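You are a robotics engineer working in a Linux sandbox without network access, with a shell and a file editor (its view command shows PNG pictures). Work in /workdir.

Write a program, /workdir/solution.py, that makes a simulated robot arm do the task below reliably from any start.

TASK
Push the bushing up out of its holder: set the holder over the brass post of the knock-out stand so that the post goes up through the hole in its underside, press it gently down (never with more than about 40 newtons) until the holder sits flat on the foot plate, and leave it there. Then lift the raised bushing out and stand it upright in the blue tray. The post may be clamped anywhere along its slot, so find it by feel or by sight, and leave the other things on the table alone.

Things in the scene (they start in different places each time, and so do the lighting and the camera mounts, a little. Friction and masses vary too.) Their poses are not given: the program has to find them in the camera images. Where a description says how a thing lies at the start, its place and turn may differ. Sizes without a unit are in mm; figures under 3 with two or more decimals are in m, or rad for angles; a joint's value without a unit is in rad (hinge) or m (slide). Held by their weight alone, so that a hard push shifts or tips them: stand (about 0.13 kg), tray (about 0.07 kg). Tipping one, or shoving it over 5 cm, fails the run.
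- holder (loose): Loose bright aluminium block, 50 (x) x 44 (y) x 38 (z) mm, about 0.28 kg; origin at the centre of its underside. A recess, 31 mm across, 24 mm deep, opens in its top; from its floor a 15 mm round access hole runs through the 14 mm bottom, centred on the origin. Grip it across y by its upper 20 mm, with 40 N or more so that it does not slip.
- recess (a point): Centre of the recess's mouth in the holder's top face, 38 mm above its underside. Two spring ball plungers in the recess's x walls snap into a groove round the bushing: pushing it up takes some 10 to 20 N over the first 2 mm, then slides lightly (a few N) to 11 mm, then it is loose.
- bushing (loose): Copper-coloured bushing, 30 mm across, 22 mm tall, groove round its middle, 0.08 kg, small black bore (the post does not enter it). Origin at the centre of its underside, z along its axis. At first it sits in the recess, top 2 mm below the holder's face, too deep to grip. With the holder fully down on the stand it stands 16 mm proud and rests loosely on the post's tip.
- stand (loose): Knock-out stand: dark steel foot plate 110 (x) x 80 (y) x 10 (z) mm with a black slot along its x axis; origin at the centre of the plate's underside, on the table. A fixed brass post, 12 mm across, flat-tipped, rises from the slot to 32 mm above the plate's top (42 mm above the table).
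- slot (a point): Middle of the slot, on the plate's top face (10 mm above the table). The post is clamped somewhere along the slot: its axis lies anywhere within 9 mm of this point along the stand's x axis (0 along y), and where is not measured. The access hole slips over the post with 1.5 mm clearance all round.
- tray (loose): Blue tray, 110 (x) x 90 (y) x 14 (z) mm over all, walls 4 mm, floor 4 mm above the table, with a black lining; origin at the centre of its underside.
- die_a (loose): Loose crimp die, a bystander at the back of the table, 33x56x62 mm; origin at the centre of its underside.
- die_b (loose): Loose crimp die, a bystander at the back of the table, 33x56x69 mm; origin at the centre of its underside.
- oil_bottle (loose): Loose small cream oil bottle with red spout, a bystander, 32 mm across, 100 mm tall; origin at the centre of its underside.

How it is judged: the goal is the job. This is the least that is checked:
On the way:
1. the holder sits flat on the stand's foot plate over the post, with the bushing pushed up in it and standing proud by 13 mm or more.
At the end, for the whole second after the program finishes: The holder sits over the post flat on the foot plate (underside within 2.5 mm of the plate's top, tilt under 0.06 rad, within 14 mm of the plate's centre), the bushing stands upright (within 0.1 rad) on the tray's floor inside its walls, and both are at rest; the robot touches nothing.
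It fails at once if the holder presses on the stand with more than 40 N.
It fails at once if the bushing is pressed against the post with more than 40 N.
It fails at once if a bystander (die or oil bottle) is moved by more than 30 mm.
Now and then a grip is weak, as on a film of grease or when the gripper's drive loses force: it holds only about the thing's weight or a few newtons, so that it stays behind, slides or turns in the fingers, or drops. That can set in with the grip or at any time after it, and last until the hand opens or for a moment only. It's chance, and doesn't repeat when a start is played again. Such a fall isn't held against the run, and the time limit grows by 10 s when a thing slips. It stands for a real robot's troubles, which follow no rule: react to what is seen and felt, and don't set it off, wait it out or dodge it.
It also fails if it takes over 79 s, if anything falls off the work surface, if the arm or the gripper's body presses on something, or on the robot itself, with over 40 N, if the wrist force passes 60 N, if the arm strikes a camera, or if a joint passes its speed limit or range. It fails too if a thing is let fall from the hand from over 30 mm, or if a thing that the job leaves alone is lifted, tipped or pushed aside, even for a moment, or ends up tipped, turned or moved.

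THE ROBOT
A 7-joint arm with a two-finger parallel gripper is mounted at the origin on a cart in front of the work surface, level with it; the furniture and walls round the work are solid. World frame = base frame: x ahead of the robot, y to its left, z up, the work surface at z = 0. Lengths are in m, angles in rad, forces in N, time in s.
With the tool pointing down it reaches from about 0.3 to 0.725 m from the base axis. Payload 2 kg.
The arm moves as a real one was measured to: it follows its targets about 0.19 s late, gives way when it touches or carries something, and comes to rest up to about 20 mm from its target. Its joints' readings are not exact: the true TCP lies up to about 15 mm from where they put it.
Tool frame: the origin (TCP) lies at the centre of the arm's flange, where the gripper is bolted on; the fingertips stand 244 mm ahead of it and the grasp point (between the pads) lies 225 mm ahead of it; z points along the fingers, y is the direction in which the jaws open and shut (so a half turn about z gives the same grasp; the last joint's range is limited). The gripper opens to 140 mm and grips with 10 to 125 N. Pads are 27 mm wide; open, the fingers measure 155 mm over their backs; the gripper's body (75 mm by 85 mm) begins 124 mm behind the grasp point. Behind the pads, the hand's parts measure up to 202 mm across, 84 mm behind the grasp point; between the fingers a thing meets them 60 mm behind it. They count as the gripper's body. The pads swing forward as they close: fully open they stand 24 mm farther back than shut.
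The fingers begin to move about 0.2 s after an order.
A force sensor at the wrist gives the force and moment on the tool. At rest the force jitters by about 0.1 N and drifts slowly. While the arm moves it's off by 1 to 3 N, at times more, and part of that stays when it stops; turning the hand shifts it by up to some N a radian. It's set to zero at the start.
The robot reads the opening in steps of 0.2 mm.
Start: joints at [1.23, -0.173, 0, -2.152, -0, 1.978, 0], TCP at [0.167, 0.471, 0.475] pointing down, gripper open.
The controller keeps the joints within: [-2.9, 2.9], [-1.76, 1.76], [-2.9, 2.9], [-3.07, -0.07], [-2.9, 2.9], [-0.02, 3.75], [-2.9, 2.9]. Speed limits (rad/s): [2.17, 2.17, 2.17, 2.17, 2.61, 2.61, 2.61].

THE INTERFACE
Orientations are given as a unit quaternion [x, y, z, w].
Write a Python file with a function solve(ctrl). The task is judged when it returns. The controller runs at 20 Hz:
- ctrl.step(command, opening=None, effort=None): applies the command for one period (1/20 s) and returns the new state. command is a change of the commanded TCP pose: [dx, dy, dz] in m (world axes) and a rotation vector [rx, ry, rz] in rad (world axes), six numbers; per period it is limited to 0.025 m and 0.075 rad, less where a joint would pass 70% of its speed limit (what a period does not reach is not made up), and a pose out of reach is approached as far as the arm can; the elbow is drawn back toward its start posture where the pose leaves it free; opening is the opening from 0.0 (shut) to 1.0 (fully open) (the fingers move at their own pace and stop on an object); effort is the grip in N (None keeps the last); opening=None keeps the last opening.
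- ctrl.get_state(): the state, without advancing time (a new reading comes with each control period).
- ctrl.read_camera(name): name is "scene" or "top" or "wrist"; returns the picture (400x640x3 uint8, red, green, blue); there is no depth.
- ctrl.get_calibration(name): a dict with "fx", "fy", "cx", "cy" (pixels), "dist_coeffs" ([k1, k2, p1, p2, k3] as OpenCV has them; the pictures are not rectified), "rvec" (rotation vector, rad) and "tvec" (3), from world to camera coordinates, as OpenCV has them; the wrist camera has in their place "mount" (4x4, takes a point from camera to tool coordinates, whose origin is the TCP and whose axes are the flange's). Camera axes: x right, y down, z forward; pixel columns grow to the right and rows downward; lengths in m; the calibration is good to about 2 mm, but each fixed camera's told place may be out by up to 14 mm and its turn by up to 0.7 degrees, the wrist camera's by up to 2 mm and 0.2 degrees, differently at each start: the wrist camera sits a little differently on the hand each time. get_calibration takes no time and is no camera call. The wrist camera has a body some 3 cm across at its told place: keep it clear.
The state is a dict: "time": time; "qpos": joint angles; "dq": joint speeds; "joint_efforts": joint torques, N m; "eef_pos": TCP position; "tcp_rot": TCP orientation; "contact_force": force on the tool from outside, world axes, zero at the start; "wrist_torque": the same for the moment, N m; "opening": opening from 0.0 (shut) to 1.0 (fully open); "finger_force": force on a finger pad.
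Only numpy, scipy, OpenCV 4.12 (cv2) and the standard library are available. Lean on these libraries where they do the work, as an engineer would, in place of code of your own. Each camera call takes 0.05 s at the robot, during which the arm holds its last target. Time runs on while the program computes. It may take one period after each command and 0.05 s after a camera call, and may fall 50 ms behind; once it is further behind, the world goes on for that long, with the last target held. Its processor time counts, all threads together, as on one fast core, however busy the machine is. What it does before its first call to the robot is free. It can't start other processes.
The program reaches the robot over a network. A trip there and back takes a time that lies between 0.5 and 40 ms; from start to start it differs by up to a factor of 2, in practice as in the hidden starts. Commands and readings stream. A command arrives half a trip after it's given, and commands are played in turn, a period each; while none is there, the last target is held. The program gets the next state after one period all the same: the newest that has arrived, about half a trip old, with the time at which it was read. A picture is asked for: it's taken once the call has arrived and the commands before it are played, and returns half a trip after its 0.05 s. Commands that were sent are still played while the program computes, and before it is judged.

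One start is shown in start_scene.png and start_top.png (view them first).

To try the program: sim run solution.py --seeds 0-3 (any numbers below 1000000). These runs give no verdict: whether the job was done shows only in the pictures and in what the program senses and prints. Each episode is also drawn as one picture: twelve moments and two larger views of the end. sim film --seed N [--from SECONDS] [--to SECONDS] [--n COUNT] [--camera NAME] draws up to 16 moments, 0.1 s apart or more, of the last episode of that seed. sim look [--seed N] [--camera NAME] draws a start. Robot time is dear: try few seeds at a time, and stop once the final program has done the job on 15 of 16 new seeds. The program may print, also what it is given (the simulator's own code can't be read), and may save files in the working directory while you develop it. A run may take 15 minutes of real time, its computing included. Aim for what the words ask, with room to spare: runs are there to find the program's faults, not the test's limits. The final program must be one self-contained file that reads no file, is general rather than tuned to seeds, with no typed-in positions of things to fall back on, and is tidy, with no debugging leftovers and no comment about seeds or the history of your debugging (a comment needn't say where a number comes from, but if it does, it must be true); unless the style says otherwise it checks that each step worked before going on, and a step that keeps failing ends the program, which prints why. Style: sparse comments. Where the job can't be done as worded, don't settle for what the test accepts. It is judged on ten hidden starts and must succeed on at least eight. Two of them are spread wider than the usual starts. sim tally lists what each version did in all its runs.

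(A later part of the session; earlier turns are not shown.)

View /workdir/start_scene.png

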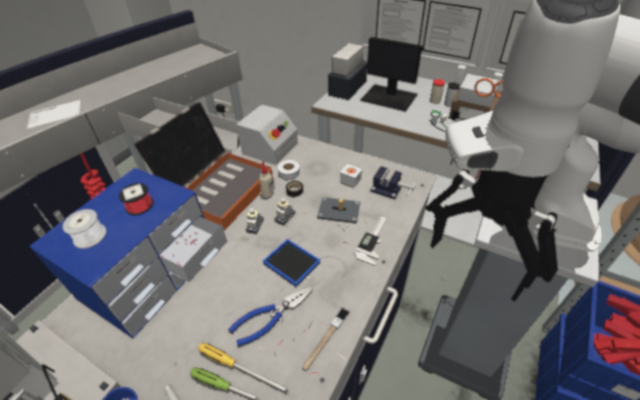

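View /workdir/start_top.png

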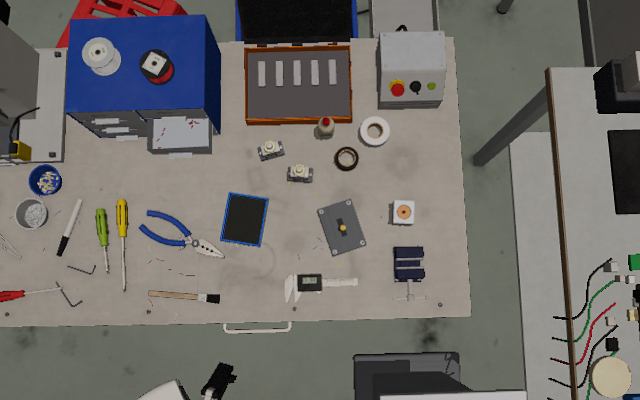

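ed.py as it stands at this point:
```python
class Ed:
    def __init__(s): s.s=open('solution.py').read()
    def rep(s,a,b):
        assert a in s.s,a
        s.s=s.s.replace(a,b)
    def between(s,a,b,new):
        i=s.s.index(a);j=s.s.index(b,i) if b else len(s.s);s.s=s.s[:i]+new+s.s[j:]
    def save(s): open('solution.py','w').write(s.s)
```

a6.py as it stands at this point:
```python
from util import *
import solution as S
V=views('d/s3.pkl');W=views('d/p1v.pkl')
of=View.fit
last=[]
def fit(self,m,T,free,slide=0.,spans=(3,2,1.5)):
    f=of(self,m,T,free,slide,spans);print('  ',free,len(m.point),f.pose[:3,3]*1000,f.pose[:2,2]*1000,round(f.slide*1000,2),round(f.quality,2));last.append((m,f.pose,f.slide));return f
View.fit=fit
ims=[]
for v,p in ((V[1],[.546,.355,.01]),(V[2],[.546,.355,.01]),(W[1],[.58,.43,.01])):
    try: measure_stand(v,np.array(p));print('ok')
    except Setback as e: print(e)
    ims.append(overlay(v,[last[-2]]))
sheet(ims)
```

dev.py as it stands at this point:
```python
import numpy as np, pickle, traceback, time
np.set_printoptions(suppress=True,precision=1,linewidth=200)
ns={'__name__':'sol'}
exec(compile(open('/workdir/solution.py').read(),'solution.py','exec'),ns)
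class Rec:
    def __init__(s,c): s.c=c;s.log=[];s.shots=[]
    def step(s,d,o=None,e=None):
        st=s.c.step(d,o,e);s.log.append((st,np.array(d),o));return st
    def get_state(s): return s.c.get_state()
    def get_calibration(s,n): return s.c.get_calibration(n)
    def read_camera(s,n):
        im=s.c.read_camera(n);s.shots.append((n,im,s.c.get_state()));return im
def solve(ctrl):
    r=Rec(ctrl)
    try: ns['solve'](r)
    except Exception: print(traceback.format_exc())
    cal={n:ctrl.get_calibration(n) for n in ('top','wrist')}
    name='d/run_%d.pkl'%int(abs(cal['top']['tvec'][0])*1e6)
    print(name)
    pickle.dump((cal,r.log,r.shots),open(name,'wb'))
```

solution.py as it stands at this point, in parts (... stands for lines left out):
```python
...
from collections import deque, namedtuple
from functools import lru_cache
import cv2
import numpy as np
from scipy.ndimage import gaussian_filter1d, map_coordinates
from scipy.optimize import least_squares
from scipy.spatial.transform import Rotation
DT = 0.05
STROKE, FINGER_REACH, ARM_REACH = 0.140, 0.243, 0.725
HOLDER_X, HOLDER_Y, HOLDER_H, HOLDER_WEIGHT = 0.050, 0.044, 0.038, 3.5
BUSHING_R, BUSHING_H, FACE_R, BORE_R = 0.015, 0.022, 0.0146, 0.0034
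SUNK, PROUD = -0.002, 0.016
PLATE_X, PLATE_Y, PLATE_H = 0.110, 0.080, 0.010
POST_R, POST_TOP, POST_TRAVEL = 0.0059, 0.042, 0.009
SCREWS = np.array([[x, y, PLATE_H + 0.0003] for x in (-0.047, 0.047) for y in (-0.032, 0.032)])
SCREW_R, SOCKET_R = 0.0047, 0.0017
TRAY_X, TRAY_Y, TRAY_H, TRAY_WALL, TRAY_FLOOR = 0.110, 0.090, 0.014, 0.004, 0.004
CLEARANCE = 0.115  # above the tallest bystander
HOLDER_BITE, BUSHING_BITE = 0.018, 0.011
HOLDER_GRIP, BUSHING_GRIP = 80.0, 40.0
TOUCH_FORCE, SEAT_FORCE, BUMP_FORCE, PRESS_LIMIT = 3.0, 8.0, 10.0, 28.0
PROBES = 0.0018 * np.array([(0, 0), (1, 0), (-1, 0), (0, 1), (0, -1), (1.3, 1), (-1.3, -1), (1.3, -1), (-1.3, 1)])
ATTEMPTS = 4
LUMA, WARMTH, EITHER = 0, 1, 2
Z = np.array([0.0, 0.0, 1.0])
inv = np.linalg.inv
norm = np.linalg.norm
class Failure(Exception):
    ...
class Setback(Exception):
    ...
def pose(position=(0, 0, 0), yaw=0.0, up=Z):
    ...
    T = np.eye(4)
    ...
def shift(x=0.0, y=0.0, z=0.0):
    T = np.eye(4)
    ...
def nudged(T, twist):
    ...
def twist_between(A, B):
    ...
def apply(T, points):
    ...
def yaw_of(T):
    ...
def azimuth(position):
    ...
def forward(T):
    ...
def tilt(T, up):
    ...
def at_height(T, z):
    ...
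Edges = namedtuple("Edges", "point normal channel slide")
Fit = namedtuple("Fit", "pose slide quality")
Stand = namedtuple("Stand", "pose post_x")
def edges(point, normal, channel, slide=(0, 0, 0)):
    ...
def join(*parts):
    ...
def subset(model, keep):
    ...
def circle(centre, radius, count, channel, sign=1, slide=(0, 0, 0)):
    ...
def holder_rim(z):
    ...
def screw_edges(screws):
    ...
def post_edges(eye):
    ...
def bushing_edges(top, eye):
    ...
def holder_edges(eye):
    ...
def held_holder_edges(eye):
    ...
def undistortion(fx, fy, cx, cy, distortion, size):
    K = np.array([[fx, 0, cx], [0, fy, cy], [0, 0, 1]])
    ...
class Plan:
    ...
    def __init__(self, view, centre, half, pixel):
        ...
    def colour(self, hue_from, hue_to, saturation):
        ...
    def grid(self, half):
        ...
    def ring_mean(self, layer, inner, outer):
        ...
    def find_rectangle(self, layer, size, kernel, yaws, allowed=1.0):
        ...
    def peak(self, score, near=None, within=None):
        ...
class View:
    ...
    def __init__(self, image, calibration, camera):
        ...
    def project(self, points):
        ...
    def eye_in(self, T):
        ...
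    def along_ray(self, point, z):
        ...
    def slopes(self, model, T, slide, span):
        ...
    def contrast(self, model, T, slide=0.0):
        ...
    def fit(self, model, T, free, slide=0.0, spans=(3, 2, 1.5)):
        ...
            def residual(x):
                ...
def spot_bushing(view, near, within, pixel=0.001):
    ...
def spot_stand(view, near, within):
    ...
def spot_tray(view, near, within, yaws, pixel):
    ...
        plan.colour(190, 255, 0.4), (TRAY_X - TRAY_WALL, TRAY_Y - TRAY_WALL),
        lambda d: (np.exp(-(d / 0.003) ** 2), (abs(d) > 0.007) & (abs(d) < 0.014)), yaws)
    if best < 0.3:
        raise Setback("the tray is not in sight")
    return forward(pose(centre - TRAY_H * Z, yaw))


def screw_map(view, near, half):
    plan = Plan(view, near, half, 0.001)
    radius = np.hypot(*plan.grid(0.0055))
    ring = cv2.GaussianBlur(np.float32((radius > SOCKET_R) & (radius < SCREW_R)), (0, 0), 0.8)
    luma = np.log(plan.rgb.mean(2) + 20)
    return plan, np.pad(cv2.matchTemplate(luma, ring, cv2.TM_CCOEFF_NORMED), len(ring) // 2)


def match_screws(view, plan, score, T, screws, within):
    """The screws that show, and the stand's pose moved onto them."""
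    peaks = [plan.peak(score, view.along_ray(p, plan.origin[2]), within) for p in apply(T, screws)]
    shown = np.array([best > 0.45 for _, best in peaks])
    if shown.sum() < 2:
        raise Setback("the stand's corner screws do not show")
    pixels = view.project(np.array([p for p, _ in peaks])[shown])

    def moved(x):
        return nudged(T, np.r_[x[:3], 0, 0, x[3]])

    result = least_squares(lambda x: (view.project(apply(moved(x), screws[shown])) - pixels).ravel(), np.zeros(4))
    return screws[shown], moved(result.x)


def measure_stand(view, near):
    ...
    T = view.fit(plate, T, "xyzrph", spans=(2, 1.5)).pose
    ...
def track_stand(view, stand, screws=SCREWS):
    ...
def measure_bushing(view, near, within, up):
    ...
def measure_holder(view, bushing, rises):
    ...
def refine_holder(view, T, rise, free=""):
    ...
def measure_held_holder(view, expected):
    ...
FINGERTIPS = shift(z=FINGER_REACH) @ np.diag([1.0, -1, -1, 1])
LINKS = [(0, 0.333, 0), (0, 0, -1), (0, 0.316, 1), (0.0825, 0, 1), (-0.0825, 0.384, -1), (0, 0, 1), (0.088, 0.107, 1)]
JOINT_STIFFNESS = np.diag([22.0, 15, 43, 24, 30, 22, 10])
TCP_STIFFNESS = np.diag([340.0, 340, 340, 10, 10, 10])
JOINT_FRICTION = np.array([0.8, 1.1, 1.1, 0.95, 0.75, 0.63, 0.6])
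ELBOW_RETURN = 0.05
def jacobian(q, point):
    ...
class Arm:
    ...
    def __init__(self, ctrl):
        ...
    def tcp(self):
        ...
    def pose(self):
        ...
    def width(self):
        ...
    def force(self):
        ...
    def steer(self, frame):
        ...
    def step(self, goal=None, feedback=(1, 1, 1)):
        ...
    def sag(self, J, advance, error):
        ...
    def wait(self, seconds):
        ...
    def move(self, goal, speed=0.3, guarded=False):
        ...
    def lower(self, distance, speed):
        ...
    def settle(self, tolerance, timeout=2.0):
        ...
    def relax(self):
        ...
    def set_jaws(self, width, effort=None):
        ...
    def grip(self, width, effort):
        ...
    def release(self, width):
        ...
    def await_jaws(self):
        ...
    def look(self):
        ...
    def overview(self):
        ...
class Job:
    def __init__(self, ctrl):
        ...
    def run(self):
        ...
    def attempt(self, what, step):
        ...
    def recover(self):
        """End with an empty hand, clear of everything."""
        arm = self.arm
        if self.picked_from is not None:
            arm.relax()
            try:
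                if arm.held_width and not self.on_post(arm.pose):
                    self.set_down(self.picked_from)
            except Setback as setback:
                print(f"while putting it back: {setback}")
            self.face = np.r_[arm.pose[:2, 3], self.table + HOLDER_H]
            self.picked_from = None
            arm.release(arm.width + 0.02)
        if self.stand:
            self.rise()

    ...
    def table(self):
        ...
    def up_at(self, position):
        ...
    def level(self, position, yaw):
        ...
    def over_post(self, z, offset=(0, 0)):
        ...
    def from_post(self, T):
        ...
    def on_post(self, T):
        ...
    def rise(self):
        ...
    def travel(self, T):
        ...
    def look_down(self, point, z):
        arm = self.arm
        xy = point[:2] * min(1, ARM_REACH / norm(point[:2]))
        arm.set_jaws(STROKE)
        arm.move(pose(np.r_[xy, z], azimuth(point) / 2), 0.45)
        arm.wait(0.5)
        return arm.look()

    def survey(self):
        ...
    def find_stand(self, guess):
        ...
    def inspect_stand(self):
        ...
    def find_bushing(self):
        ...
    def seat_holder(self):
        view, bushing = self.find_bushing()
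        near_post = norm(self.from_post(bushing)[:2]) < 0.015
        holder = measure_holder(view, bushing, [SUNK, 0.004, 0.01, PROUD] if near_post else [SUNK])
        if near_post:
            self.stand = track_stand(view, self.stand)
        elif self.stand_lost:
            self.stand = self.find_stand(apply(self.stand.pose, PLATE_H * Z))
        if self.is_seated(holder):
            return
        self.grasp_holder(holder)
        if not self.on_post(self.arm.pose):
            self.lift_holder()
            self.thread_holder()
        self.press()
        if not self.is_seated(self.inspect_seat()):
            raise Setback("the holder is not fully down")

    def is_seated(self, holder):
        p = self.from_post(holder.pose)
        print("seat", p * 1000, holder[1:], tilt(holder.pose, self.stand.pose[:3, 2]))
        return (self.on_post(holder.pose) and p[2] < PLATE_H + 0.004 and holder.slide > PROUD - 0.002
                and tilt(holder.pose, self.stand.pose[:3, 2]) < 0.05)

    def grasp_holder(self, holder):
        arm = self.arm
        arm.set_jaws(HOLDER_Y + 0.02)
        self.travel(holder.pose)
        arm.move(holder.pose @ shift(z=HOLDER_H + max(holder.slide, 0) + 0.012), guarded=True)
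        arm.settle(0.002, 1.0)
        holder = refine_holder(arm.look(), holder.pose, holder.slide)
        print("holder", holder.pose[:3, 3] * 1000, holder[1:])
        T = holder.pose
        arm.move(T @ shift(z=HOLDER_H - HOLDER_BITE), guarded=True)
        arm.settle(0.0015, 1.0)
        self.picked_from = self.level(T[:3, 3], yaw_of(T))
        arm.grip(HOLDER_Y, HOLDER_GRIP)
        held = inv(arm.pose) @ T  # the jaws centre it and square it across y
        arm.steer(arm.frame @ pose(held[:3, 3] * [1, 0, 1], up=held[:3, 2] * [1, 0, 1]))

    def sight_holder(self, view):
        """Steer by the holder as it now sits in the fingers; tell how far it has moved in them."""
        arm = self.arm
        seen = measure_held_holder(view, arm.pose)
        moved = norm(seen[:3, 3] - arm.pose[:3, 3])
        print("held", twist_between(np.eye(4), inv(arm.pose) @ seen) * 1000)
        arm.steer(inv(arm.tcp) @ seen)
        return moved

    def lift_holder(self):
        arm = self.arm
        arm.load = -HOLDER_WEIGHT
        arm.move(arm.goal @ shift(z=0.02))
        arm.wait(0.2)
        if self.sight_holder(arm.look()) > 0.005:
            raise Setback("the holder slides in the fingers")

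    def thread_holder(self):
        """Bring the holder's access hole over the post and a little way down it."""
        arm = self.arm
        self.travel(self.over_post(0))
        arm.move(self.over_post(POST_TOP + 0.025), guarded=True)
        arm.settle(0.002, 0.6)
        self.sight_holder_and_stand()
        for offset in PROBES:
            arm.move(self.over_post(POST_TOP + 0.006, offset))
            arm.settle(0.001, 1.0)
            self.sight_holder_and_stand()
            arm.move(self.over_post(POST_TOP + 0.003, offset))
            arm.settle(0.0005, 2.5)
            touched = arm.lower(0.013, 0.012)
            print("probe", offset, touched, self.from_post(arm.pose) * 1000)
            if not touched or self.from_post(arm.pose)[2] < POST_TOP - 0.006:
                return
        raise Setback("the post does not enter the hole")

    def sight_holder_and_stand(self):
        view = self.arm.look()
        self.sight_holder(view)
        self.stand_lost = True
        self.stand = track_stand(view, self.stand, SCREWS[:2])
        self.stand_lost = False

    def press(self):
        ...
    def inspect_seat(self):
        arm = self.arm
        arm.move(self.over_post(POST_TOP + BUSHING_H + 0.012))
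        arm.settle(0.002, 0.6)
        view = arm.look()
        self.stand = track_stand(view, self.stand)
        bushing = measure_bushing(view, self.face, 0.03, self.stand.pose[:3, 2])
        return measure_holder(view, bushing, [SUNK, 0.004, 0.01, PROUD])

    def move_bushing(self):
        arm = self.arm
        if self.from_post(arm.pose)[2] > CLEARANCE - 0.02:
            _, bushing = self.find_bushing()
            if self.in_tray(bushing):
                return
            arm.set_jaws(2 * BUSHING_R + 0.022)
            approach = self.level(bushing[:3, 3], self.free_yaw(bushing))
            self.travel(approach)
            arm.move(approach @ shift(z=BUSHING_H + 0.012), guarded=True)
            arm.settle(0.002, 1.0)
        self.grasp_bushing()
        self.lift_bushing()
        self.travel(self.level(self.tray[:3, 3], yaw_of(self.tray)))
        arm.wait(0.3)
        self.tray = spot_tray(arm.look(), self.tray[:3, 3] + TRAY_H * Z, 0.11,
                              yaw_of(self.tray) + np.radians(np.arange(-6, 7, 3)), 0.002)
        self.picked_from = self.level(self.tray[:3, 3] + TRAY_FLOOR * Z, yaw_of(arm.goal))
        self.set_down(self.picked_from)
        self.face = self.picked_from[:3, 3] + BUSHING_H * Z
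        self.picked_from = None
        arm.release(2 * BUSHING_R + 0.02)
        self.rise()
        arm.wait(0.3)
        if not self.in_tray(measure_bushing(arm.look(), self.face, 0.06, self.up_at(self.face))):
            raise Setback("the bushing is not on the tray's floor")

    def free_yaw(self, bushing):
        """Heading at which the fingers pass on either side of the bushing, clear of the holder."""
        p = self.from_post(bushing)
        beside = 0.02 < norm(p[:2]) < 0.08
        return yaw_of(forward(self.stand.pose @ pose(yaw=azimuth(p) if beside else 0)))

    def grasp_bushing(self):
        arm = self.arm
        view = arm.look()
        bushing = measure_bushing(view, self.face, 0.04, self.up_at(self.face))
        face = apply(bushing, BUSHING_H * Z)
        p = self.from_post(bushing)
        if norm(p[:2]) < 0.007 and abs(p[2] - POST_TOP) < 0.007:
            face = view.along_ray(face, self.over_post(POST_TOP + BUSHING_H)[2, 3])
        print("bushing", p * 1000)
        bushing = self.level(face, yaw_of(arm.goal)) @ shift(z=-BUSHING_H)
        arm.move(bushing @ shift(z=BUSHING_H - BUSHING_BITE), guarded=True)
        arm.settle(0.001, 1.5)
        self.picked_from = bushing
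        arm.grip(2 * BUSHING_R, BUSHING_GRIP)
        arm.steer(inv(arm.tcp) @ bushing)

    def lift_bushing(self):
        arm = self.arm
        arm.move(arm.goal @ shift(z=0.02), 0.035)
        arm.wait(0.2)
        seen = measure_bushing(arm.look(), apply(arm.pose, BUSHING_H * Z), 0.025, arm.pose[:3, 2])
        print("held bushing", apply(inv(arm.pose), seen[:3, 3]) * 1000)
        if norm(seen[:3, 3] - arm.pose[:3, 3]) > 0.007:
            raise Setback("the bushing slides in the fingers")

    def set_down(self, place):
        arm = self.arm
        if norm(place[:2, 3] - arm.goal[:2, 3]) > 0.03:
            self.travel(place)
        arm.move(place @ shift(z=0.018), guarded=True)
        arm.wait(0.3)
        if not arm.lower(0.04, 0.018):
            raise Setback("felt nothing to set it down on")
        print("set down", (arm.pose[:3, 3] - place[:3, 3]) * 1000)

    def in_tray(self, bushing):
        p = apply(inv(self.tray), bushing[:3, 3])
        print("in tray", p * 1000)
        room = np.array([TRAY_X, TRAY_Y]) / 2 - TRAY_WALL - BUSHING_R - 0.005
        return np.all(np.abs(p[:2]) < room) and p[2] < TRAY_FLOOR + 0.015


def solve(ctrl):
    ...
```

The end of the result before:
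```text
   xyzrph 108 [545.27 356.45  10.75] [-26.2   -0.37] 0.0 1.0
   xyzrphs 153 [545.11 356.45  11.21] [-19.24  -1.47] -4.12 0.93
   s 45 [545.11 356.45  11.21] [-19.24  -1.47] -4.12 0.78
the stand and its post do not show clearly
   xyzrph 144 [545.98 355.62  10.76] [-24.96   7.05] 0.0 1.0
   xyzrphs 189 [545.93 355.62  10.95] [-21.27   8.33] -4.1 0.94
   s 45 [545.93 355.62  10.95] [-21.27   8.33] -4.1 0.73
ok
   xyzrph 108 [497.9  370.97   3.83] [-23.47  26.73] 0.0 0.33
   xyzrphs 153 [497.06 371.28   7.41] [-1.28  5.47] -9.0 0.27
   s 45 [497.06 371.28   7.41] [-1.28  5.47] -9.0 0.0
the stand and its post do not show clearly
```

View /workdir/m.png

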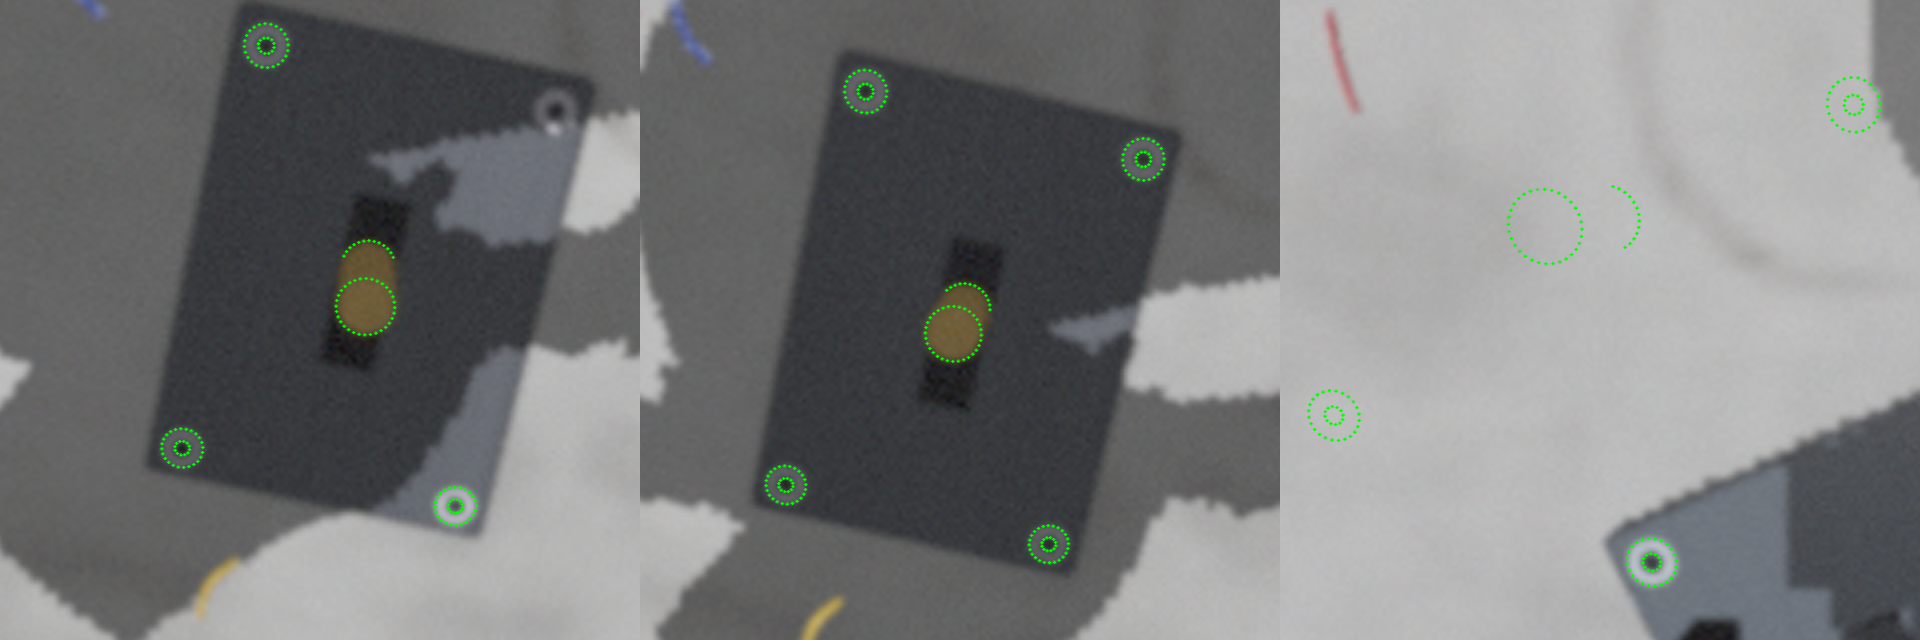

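```bash
cd /workdir; python3 - <<'E'
from ed import Ed
e=Ed()
e.between("def screw_map","def match_screws",'''def screw_map(view, near, half):
    """How much each place looks like a bright ring, in light or in shadow."""
    plan = Plan(view, near, half, 0.001)
    luma = np.log(np.maximum(plan.rgb.mean(2), 0) + 20)
    gx, gy = cv2.Sobel(luma, -1, 1, 0) / 8, cv2.Sobel(luma, -1, 0, 1) / 8
    size = np.hypot(gx, gy) + 0.05
    x, y = plan.grid(0.006)
    radius = np.hypot(x, y) + 1e-9
    inner, outer = (np.exp(-((radius - r) / 0.0007) ** 2) for r in (SOCKET_R, SCREW_R))
    weight = (0.4 * inner / inner.sum() - 0.6 * outer / outer.sum()) / radius
    return plan, cv2.filter2D(gx / size, -1, np.float32(weight * x)) + cv2.filter2D(gy / size, -1, np.float32(weight * y))


''')
e.rep("best > 0.45 for","best > 0.3 for")
e.between("    def is_seated","    def grasp_holder",'''    def is_seated(self, holder):
        print("seat", self.from_post(holder.pose) * 1000, holder[1:], tilt(holder.pose, self.stand.pose[:3, 2]))
        return (self.on_post(holder.pose) and self.from_post(holder.pose)[2] < PLATE_H + 0.005
                and holder.slide > PROUD - 0.004 and tilt(holder.pose, self.stand.pose[:3, 2]) < 0.05)

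''')
e.between("    def sight_holder(","    def thread_holder",'''    def lift(self, face_height, speed):
        """Lift the gripped thing a little and check that it comes along."""
        arm = self.arm

        def bore():
            return apply(inv(arm.pose), spot_bushing(arm.look(), apply(arm.pose, face_height * Z), 0.025, 0.0005))

        before = bore()
        arm.move(arm.goal @ shift(z=0.02), speed)
        arm.wait(0.2)
        after = bore()
        print("lift", before * 1000, after * 1000)
        if norm(after - before) > 0.0015:
            raise Setback("it slides in the fingers")

''')
e.rep('''            return apply(inv(arm.pose), spot_bushing(arm.look(), apply(arm.pose, face_height * Z), 0.025, 0.0005))
''','''            view = arm.look()
            return apply(inv(arm.pose), spot_bushing(view, apply(arm.pose, face_height * Z), 0.025, 0.0005))
''')
e.rep("            self.lift_holder()\n","            self.arm.load = -HOLDER_WEIGHT\n            self.lift(HOLDER_H + SUNK, 0.06)\n")
e.rep("        self.lift_bushing()\n","        self.lift(BUSHING_H, 0.035)\n")
e.between("    def lift_bushing","    def set_down","")
e.rep('''        view = self.arm.look()
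        self.sight_holder(view)
''','''        arm = self.arm
        view = arm.look()
        seen = measure_held_holder(view, arm.pose)
        print("held", twist_between(np.eye(4), inv(arm.pose) @ seen) * 1000)
        arm.steer(inv(arm.tcp) @ seen)
''')
e.between("    def grasp_bushing","        arm.move(bushing @ shift(z=BUSHING_H - BUSHING_BITE)",'''    def resting(self, view, bushing):
        """The bushing's pose, with its height taken from what it stands on."""
        on_stand, on_tray = (apply(inv(T), bushing[:3, 3]) for T in (self.stand.pose, self.tray))
        if np.all(np.abs(on_stand[:2]) < [PLATE_X / 2, PLATE_Y / 2]):
            on_top = POST_TOP if norm(self.from_post(bushing)[:2]) < 0.008 else PLATE_H + HOLDER_H
            height = on_top if on_stand[2] > POST_TOP - PROUD else PLATE_H
        else:
            height = TRAY_FLOOR if np.all(np.abs(on_tray[:2]) < [TRAY_X / 2, TRAY_Y / 2]) else 0.0
        face = view.along_ray(apply(bushing, BUSHING_H * Z), self.table + height + BUSHING_H)
        return self.level(face, yaw_of(self.arm.goal)) @ shift(z=-BUSHING_H)

    def sight_bushing(self, within):
        view = self.arm.look()
        return self.resting(view, measure_bushing(view, self.face, within, self.up_at(self.face)))

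    def grasp_bushing(self):
        arm = self.arm
        bushing = self.sight_bushing(0.04)
        print("bushing", self.from_post(bushing) * 1000)
''')
e.rep("            _, bushing = self.find_bushing()","            bushing = self.resting(*self.find_bushing())")
e.rep("self.in_tray(measure_bushing(arm.look(), self.face, 0.06, self.up_at(self.face)))","self.in_tray(self.sight_bushing(0.06))")
e.rep("np.all(np.abs(p[:2]) < room) and p[2] < TRAY_FLOOR + 0.015","np.all(np.abs(p[:2]) < room)")
e.save()
E
cat >> a6.py <<'E'
View.fit=of
ims=[]
for v,p in ((V[1],[.546,.355,.01]),(V[7],[.546,.355,.01]),(W[1],[.58,.43,.01])):
    pl,sc=screw_map(v,np.array(p),.1);ims.append(cv2.resize(np.uint8(sc.clip(0,1)*255),None,fx=3,fy=3))
    o=[]
    for k in range(7):
        q,b=pl.peak(sc);o.append(b);c=((q-pl.origin)/.001).astype(int);cv2.circle(sc,(int(c[0]),int(c[1])),6,0,-1)
    print(np.array(o))
E
python3 a6.py; sim run dev.py --seeds 4-9
```

```text
   xyzrph 144 [545.15 356.44  11.08] [-22.37   1.02] 0.0 0.97
   xyzrphs 189 [545.11 356.45  11.21] [-19.73  -1.44] -4.1 0.93
   s 45 [545.11 356.45  11.21] [-19.73  -1.44] -4.1 0.78
ok
   xyzrph 144 [545.98 355.62  10.76] [-24.96   7.05] 0.0 1.0
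   xyzrphs 189 [545.93 355.62  10.95] [-21.27   8.33] -4.1 0.94
   s 45 [545.93 355.62  10.95] [-21.27   8.33] -4.1 0.73
ok
   xyzrph 144 [581.57 430.2   11.96] [-24.01   2.97] 0.0 0.97
   xyzrphs 189 [581.66 430.16  11.76] [-27.43   6.73] -6.68 0.95
   s 45 [581.66 430.16  11.76] [-27.43   6.73] -6.68 0.87
ok
[0.75 0.75 0.71 0.63 0.34 0.29 0.24]
[0.76 0.68 0.3  0.29 0.28 0.28 0.28]
[0.79 0.76 0.73 0.71 0.31 0.3  0.28]
seed 4: ran (35.01 s, 1.21 s of it while the program computed)
  peaks (forces smoothed over 0.04 s; joint_speed as a share of its limit): {'wrist_N': 7.72, 'joint_speed': 0.32}
  printed:
    stand [[-24.    9.  999.7]
     [562.  162.2   7.6]] 0.008407281997146082 [ 0. -0.  0.]
    seat [  20.2 -109.3   -0. ] (np.float64(-0.002), np.float64(0.9626865671641791)) 0.004769985090015708
    holder [541.9  53.    7.7] (np.float64(-0.002), np.float64(0.9477611940298507))
    lift [-0.   0.5 36. ] [-0.   0.5 36. ]
    held [ 0.2  0.4 -0.4  0.  -3.3  0. ]
    held [ 0.  -0.  -0.1  0.   0.4 -0. ]
    probe [0. 0.] False [-0.  -0.5 34.2]
    pressed [-1.2 -0.6  9.5] 5.714163852256519 8.192434625468682
    seat [ 1.   0.6 11.1] (np.float64(0.014687617819975131), np.float64(0.9253731343283582)) 2.805636892240565e-06
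    bushing [ 1.1  0.4 41.8]
    lift [ 0.1  2.2 22. ] [ 0.1  2.2 22. ]
    set down [ 0.3 -0.4  0.3]
    in tray [3.  0.9 4. ]
    done: the holder is on the stand and the bushing stands in the tray
    d/run_296554.pkl
seed 5: ran (36.75 s, 0.92 s of it while the program computed)
  peaks (forces smoothed over 0.04 s; joint_speed as a share of its limit): {'wrist_N': 7.08, 'joint_speed': 0.42}
  printed:
    stand [[-18.9  11.3 999.8]
     [658.   17.1   9.3]] -0.0019405954887639018 [ 0. -0.  0.]
    seat [-133.9  255.2    6.5] (np.float64(-0.002), np.float64(0.9552238805970149)) 0.0097256626376175
    holder [584.3 300.2  10.4] (np.float64(-0.002), np.float64(0.9328358208955224))
    lift [-0.6  1.4 36. ] [-0.6  1.4 36. ]
    held [-0.2  1.6 -0.9  0.  -3.7 -0. ]
    held [ 0.1 -0.   0.   0.  -2.1 -0. ]
    probe [0. 0.] False [-0.1 -0.2 34.6]
    pressed [-1.4 -0.3  9.3] 5.92319013369023 8.214066364936063
    seat [ 0.5 -0.4 12. ] (np.float64(0.014117305100091912), np.float64(0.9626865671641791)) 1.784901686588605e-06
    bushing [ 0.5 -0.4 42. ]
    lift [ 0.7  1.2 22. ] [ 0.7  1.2 22. ]
    set down [-0.1 -0.1  0.8]
    in tray [2.1 0.1 4.4]
    done: the holder is on the stand and the bushing stands in the tray
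    d/run_292637.pkl
seed 6: ran (38.79 s, 1.44 s of it while the program computed)
  peaks (forces smoothed over 0.04 s; joint_speed as a share of its limit): {'wrist_N': 7.05, 'joint_speed': 0.27}
  printed:
    stand [[-22.   13.7 999.7]
     [573.1   2.6  10.5]] -0.005142214045780924 [ 0. -0.  0.]
    seat [-148.9  398.3    9.5] (np.float64(-0.002), np.float64(0.9850746268656716)) 0.018156240535157443
    holder [475.2 420.1  12. ] (np.float64(-0.002), np.float64(0.9477611940298507))
    lift [ 0.1  1.1 36. ] [ 0.1  1.1 36. ]
    held [ 0.1  1.2  0.3 -0.  -2.4  0. ]
    held [ 0.  -0.  -0.  -0.  -1.2  0. ]
    probe [0. 0.] False [-0.   0.1 34.7]
    pressed [-0.9 -0.1 10.1] 5.12721223544818 8.418114629352827
    seat [ 0.5 -0.  12.1] (np.float64(0.014642989137576279), np.float64(0.9552238805970149)) 2.887102650391514e-06
    bushing [ 1.  -0.2 42.1]
    lift [ 0.9  1.1 22. ] [ 0.8  1.6 22. ]
    set down [ 0.1 -0.  -0.5]
    in tray [ 2.5 -0.5  4.1]
    done: the holder is on the stand and the bushing stands in the tray
    d/run_256061.pkl
seed 7: ran (38.84 s, 1.06 s of it while the program computed)
  peaks (forces smoothed over 0.04 s; joint_speed as a share of its limit): {'wrist_N': 7.03, 'joint_speed': 0.42}
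  printed:
    stand [[-18.4  10.2 999.8]
     [627.8  37.3  10.3]] 0.00861220485926957 [ 0. -0.  0.]
    seat [-75.  105.1   2.2] (np.float64(-0.002), np.float64(0.835820895522388)) 0.004191865220336004
    holder [593.8 158.8  10.8] (np.float64(-0.002), np.float64(0.835820895522388))
    lift [-1.4  0.1 36. ] [-1.4  0.1 36. ]
    held [-1.   0.  -1.2 -0.   0.3  0. ]
    held [ 0.  -0.1 -0.2 -0.   3.6 -0. ]
    probe [0. 0.] False [ 0.1  0.2 34.5]
    pressed [-1.4 -0.1  9.6] 5.608487949526019 8.394770707050185
    seat [ 0.3 -0.1 11.1] (np.float64(0.013479344765376376), np.float64(0.8805970149253731)) 1.5461115826945607e-06
    bushing [-0.2 -0.2 41.8]
    lift [ 0.7  1.2 22. ] [ 0.7  1.2 22. ]
    set down [ 0.2 -0.4  0.7]
    in tray [ 2.7 -0.7  4.4]
    done: the holder is on the stand and the bushing stands in the tray
    d/run_264820.pkl
seed 8: ran (37.27 s, 1.32 s of it while the program computed)
  peaks (forces smoothed over 0.04 s; joint_speed as a share of its limit): {'wrist_N': 7.66, 'joint_speed': 0.43}
  printed:
    stand [[-21.5   2.4 999.8]
     [594.5 393.   12.2]] -0.004423348946990182 [0. 0. 0.]
    seat [-122.3  -74.2    0.7] (np.float64(-0.002), np.float64(0.9104477611940298)) 0.0011442110698629898
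    holder [491.5 289.6  11. ] (np.float64(-0.002), np.float64(0.8208955223880597))
    lift [-0.4 -0.3 36. ] [-0.4 -0.3 36. ]
    held [-0.1 -0.3 -2.2 -0.   1.8  0. ]
    held [ 0.   0.   0.1  0.  -1.6 -0. ]
    probe [0. 0.] False [-0.2  0.1 34.7]
    pressed [-2.  -0.5  9.4] 5.66830755332329 10.132427527592277
    seat [ 0.5  0.3 11.7] (np.float64(0.01380835655693032), np.float64(0.9328358208955224)) 1.682078576646004e-06
    bushing [ 0.4  0.6 42.1]
    lift [ 1.1  0.2 22. ] [ 1.1  0.2 22. ]
    set down [-0.   0.3 -3.2]
    in tray [ 1.1 -1.5  3.5]
    done: the holder is on the stand and the bushing stands in the tray
    d/run_283702.pkl
seed 9: ran (36.6 s, 1.57 s of it while the program computed)
  peaks (forces smoothed over 0.04 s; joint_speed as a share of its limit): {'wrist_N': 6.46, 'joint_speed': 0.48}
  printed:
    stand [[-18.8  13.2 999.7]
     [600.2  37.6   9.9]] 0.0037168283516625135 [-0. -0.  0.]
    seat [-11.8 121.4   3.5] (np.float64(-0.002), np.float64(1.0)) 0.00467152840955999
    holder [561.7 155.   11.6] (np.float64(-0.002), np.float64(0.9552238805970149))
    lift [-0.8  1.8 36. ] [-0.8  1.8 36. ]
    held [-0.3  1.8 -1.1 -0.   3.2 -0. ]
    held [ 0.1 -0.  -0.1 -0.  -4.6  0. ]
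    probe [0. 0.] False [ 0.1  0.  34.7]
    pressed [-2.5  0.8 10.7] 5.521837226376799 15.613902970541751
    seat [ 0.6 -0.6 11. ] (np.float64(0.0146859807277953), np.float64(0.917910447761194)) 2.0218103206607658e-06
    bushing [ 0.6 -0.6 41.9]
    lift [ 1.   1.8 22. ] [ 1.   1.8 22. ]
    set down [ 0.3 -0.5  1.1]
    in tray [ 2.  -0.5  4.3]
    done: the holder is on the stand and the bushing stands in the tray
    d/run_298282.pkl
seed 4 drawn, picture: /workdir/pics/film_37_4.png
seed 5 drawn, picture: /workdir/pics/film_37_5.png
seed 6 drawn, picture: /workdir/pics/film_37_6.png
seed 7 drawn, picture: /workdir/pics/film_37_7.png
seed 8 drawn, picture: /workdir/pics/film_37_8.png
seed 9 drawn, picture: /workdir/pics/film_37_9.png
6 run
```

```bash
cd /workdir; python3 - <<'E'
from ed import Ed
e=Ed()
e.rep("best > 0.3 for","best > 0.42 for")
e.rep('''        self.lift(BUSHING_H, 0.035)
''','''        unloaded = arm.force
        self.lift(BUSHING_H, 0.035)
        print("weight", unloaded - arm.force)
        if unloaded - arm.force > 0.8 * HOLDER_WEIGHT:
            raise Setback("the holder hangs on the bushing")
''')
e.save()
E
cat > inj.py <<'E'
exec(open('/workdir/dev.py').read())
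# run id -> (method, nth call, delay, steps loosened)
PLAN=eval(open('/workdir/plan.txt').read())
_solve=solve
def solve(ctrl):
    meth,nth,delay,n=PLAN[int(abs(ctrl.get_calibration('top')['tvec'][0])*1e6)];print('inject',meth,nth,delay,n)
    st={'c':0,'k':None,'w':None};f=getattr(ns['Job'],meth)
    def g(self,*a,**k):
        st['c']+=1
        if st['c']==nth: st['k']=-int(delay*20)
        return f(self,*a,**k)
    setattr(ns['Job'],meth,g);os_=Rec.step
    def step(s,d,o=None,e=None):
        if st['k'] is not None:
            st['k']+=1
            if st['k']==1: st['w']=s.c.get_state()['opening']+.005/.14;print('loosen at',s.c.get_state()['time'],s.c.get_state()['eef_pos']*1000)
            if 0<st['k']<=n: o=st['w']
        return os_(s,d,o,e)
    Rec.step=step;_solve(ctrl)
E
cat > plan.txt <<'E'
{296554:('lift',1,.3,30),292637:('thread_holder',1,2.2,6),256061:('sight_holder_and_stand',1,.4,6),264820:('press',1,.3,60),283702:('lift',2,3.6,6),298282:('lift',2,2.2,6)}
E
sim run inj.py --seeds 4-9
```

```text
seed 4: ran (55.1 s, 1.37 s of it while the program computed)
  peaks (forces smoothed over 0.04 s; joint_speed as a share of its limit): {'wrist_N': 9.75, 'joint_speed': 0.4}
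  printed:
    inject lift 1 0.3 30
    stand [[-23.2   8.1 999.7]
     [562.  162.3   7.4]] 0.008421082726139577 [ 0. -0.  0.]
    seat [  20.  -109.2   -0.1] (np.float64(-0.002), np.float64(0.9402985074626866)) 0.0045763903696174595
    holder [542.   52.9   7.6] (np.float64(-0.002), np.float64(0.9477611940298507))
    loosen at 9.9833 [536.9  56.3 270.2]
    lift [-0.5  0.5 36. ] [-11.6   3.2  36.4]
    10.8 s: trying to press the holder down on the stand: it slides in the fingers
    while putting it back: it slipped out of the fingers
    seat [ 19.3 -98.3   0.5] (np.float64(-0.002), np.float64(0.9328358208955224)) 0.00410054691027335
    holder [545.5  63.6   8.5] (np.float64(-0.002), np.float64(0.8731343283582089))
    lift [-1.  1. 36.] [-1.  1. 36.]
    held [-0.5  0.8 -1.7 -0.   2.9  0. ]
    held [-0.  -0.   0.1 -0.  -0.1  0. ]
    probe [0. 0.] False [-0.3 -0.4 34.2]
    pressed [-1.4 -1.2  9.5] 5.796129390921223 8.066578350025875
    seat [ 1.1  0.1 10.9] (np.float64(0.0142583032626111), np.float64(0.9402985074626866)) 2.4778627571951216e-06
    bushing [ 1.2 -0.2 41.8]
    lift [ 0.5  1.3 22. ] [-1.7  1.4 22. ]
    35.2 s: trying to stand the bushing in the tray: it slides in the fingers
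    set down [-0.2 -0.1  4.5]
    in tray [  78.8 -163.    42. ]
    bushing [ 2.   0.6 41.8]
    lift [-0.4  0.9 22. ] [-0.4  0.9 22. ]
    weight 0.025255460761811233
    set down [ 0.2 -0.3  0.1]
    in tray [ 2.3 -0.1  4. ]
    done: the holder is on the stand and the bushing stands in the tray
    d/run_296554.pkl
seed 5: ran (47.78 s, 1.21 s of it while the program computed)
  peaks (forces smoothed over 0.04 s; joint_speed as a share of its limit): {'wrist_N': 7.04, 'joint_speed': 0.42}
  printed:
    inject thread_holder 1 2.2 6
    stand [[-20.6  10.2 999.7]
     [658.1  17.1   9.1]] -0.0019122505049788017 [ 0. -0.  0.]
    seat [-134.2  255.3    6.4] (np.float64(-0.002), np.float64(0.9626865671641791)) 0.010116864293725467
    holder [584.4 300.2  10.6] (np.float64(-0.002), np.float64(0.9253731343283582))
    lift [-0.8  1.9 36. ] [-0.8  1.9 36. ]
    loosen at 14.125 [603.2 222.  382.9]
    14.7 s: trying to press the holder down on the stand: it slipped out of the fingers
    seat [-67.6  20.   10. ] (np.float64(-0.002), np.float64(0.9552238805970149)) 0.17630483185281776
    holder [598.7  55.6  15.4] (np.float64(-0.002), np.float64(0.9402985074626866))
    lift [-1.7  1.2 36.5] [-1.7  1.2 36.5]
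    held [-0.7  1.3 -1.2 -0.  -4.1  0. ]
    held [-0.2 -0.   0.4 -0.   3.2 -0. ]
    probe [0. 0.] False [-0.2 -0.1 34.2]
    pressed [-2.4 -0.5  9.4] 5.772209489037345 12.698556919307688
    seat [ 0.2 -0.3 11.9] (np.float64(0.013738505962211319), np.float64(0.9552238805970149)) 2.0106829606378002e-06
    bushing [ 0.3 -0.4 42.1]
    lift [ 0.7  1.7 22. ] [ 0.7  1.7 22. ]
    weight 0.17936859050268783
    set down [ 0.1 -0.  -1.1]
    in tray [2.4 0.3 4.5]
    done: the holder is on the stand and the bushing stands in the tray
    d/run_292637.pkl
seed 6: ran (64.74 s, 1.47 s of it while the program computed)
  peaks (forces smoothed over 0.04 s; joint_speed as a share of its limit): {'wrist_N': 6.99, 'joint_speed': 0.27}
  printed:
    inject sight_holder_and_stand 1 0.4 6
    stand [[-19.4  13.7 999.7]
     [572.9   2.6  10.6]] -0.005243807995305662 [ 0. -0.  0.]
    seat [-148.5  398.3    9.6] (np.float64(-0.002), np.float64(0.9552238805970149)) 0.016660885534413607
    holder [474.9 419.9  12.3] (np.float64(-0.002), np.float64(0.9477611940298507))
    lift [ 0.1  1.1 36. ] [ 0.1  1.1 36. ]
    held [ 0.3  1.2 -0.   0.  -4.2 -0. ]
    loosen at 18.025 [562.5   7.9 336.8]
    18.6 s: trying to press the holder down on the stand: it slipped out of the fingers
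    seat [-2. -0. 12.] (np.float64(0.014124558018411957), np.float64(0.9776119402985075)) 4.572519198287939e-05
    in tray [   6.7 -127.4   42.1]
    bushing [-1.9  1.7 42.2]
    lift [ 0.8  1.6 22. ] [ 0.8  1.6 22. ]
    weight 3.6684302446538566
    28.2 s: trying to stand the bushing in the tray: the holder hangs on the bushing
    set down [ 0.1  0.1 -0.4]
    in tray [   8.  -126.4   42.1]
    bushing [-0.8  2.9 42.2]
    lift [ 0.3  1.6 22. ] [ 0.8  1.6 22. ]
    weight 3.1015856112419176
    38.7 s: trying to stand the bushing in the tray: the holder hangs on the bushing
    set down [ 0.1  0.  -0.4]
    in tray [   8.5 -125.    42.1]
    bushing [-0.2  3.9 42.2]
    lift [ 0.8  1.6 22. ] [ 0.8  1.6 22. ]
    weight 3.475425881303706
    49.2 s: trying to stand the bushing in the tray: the holder hangs on the bushing
    set down [-0.1  0.3 -0.3]
    in tray [   8.9 -124.    42.1]
    bushing [ 0.3  4.9 42.2]
    lift [ 0.8  1.6 22. ] [ 0.8  1.1 22. ]
    weight 3.0555307407482055
    59.7 s: trying to stand the bushing in the tray: the holder hangs on the bushing
    set down [-0.   0.4 -0.4]
    stopped: could not stand the bushing in the tray: the holder hangs on the bushing
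    d/run_256061.pkl
seed 7: ran (38.27 s, 1.18 s of it while the program computed)
  peaks (forces smoothed over 0.04 s; joint_speed as a share of its limit): {'wrist_N': 23.94, 'joint_speed': 0.42}
  printed:
    inject press 1 0.3 60
    stand [[-18.6  11.2 999.8]
     [627.7  37.2  10.4]] 0.00864035571747014 [ 0. -0.  0.]
    seat [-75.  105.2   2.1] (np.float64(-0.002), np.float64(0.835820895522388)) 0.004335945003972381
    holder [593.7 158.9  11. ] (np.float64(-0.002), np.float64(0.9029850746268657))
    lift [-1.1 -0.3 36. ] [-1.1 -0.3 36. ]
    held [-0.6 -0.1 -1.7 -0.  -0.2 -0. ]
    held [-0.1  0.   0.4  0.  -0.3  0. ]
    probe [0. 0.] False [-0.1 -0.2 34.3]
    loosen at 19.625 [632.   37.9 303.9]
    pressed [-0.9  1.4 23.4] 28.313793719167965 28.313793719167965
    seat [ 0.7  1.2 11.2] (np.float64(0.014778395510397878), np.float64(0.835820895522388)) 1.6993951065336325e-06
    bushing [ 1.   0.5 41.8]
    lift [ 0.7  1.2 22. ] [ 0.7  1.2 22. ]
    weight 0.6017248907860803
    set down [ 0.2 -0.4  0.6]
    in tray [ 2.3 -0.4  4.2]
    done: the holder is on the stand and the bushing stands in the tray
    d/run_264820.pkl
seed 8: ran (37.38 s, 1.34 s of it while the program computed)
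  peaks (forces smoothed over 0.04 s; joint_speed as a share of its limit): {'wrist_N': 7.05, 'joint_speed': 0.43}
  printed:
    inject lift 2 3.6 6
    stand [[-20.3   2.4 999.8]
     [594.4 393.   12.3]] -0.004453109195954332 [0. 0. 0.]
    seat [-122.1  -74.2    0.4] (np.float64(-0.002), np.float64(0.9402985074626866)) 0.0010848928746498522
    holder [491.4 289.6  11. ] (np.float64(-0.002), np.float64(0.8805970149253731))
    lift [-0.8 -0.5 36. ] [-0.8 -0.5 36. ]
    held [-0.2 -0.2 -1.7  0.  -0.5 -0. ]
    held [ 0.1 -0.  -0.3 -0.   0.4 -0. ]
    probe [0. 0.] False [-0.2 -0.  34.3]
    pressed [-1.2 -0.1  9.6] 6.017385421268909 8.077868311787332
    seat [ 0.6  0.2 11.8] (np.float64(0.013890790052477937), np.float64(0.9402985074626866)) 1.4334418713576182e-06
    bushing [ 0.5  0.8 42.1]
    lift [ 0.6  0.3 22. ] [-0.8  0.7 22. ]
    weight 0.5140571720008404
    loosen at 29.4417 [587.5 241.7 375. ]
    30.0 s: trying to stand the bushing in the tray: it slipped out of the fingers
    33.7 s: trying to stand the bushing in the tray: the bushing does not show upright
    34.9 s: trying to stand the bushing in the tray: the bushing does not show upright
    36.0 s: trying to stand the bushing in the tray: the bushing does not show upright
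    stopped: could not stand the bushing in the tray: the bushing does not show upright
    d/run_283702.pkl
seed 9: ran (45.74 s, 1.3 s of it while the program computed)
  peaks (forces smoothed over 0.04 s; joint_speed as a share of its limit): {'wrist_N': 7.06, 'joint_speed': 0.48}
  printed:
    inject lift 2 2.2 6
    stand [[-17.1  13.2 999.8]
     [600.   37.6  10. ]] 0.0036759782260540664 [-0. -0.  0.]
    seat [-11.7 121.3   3.3] (np.float64(-0.002), np.float64(1.0)) 0.004402961579365295
    holder [561.6 154.9  11.6] (np.float64(-0.002), np.float64(0.9701492537313433))
    lift [-0.8  1.8 36. ] [-0.8  1.8 36. ]
    held [-0.5  1.8 -1.   0.   4.4  0. ]
    held [ 0.1 -0.  -0.2 -0.  -1.7 -0. ]
    probe [0. 0.] False [ 0.3  0.2 34.7]
    pressed [-1.9  0.6 10.6] 5.586961565242084 8.8824519974912
    seat [-0.  -0.7 11.6] (np.float64(0.014188428330716506), np.float64(0.9328358208955224)) 1.6913500538505075e-06
    bushing [ 0.1 -0.7 42. ]
    lift [ 1.   1.8 22. ] [ 1.   1.8 22. ]
    weight 0.4923421536968796
    loosen at 27.9417 [599.5  42.1 359.1]
    28.5 s: trying to stand the bushing in the tray: it slipped out of the fingers
    in tray [ -64.2 -288.5   42.2]
    bushing [ 0.4  0.9 42. ]
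    lift [ 0.5  1.9 22. ] [ 0.5  1.9 22. ]
    weight 0.09594800173165541
    set down [ 0.3 -0.5  0.2]
    in tray [ 1.9 -0.4  4.2]
    done: the holder is on the stand and the bushing stands in the tray
    d/run_298282.pkl
seed 4 drawn, picture: /workdir/pics/film_43_4.png
seed 5 drawn, picture: /workdir/pics/film_43_5.png
seed 6 drawn, picture: /workdir/pics/film_43_6.png
seed 7 drawn, picture: /workdir/pics/film_43_7.png
seed 8 drawn, picture: /workdir/pics/film_43_8.png
seed 9 drawn, picture: /workdir/pics/film_43_9.png
6 run
```

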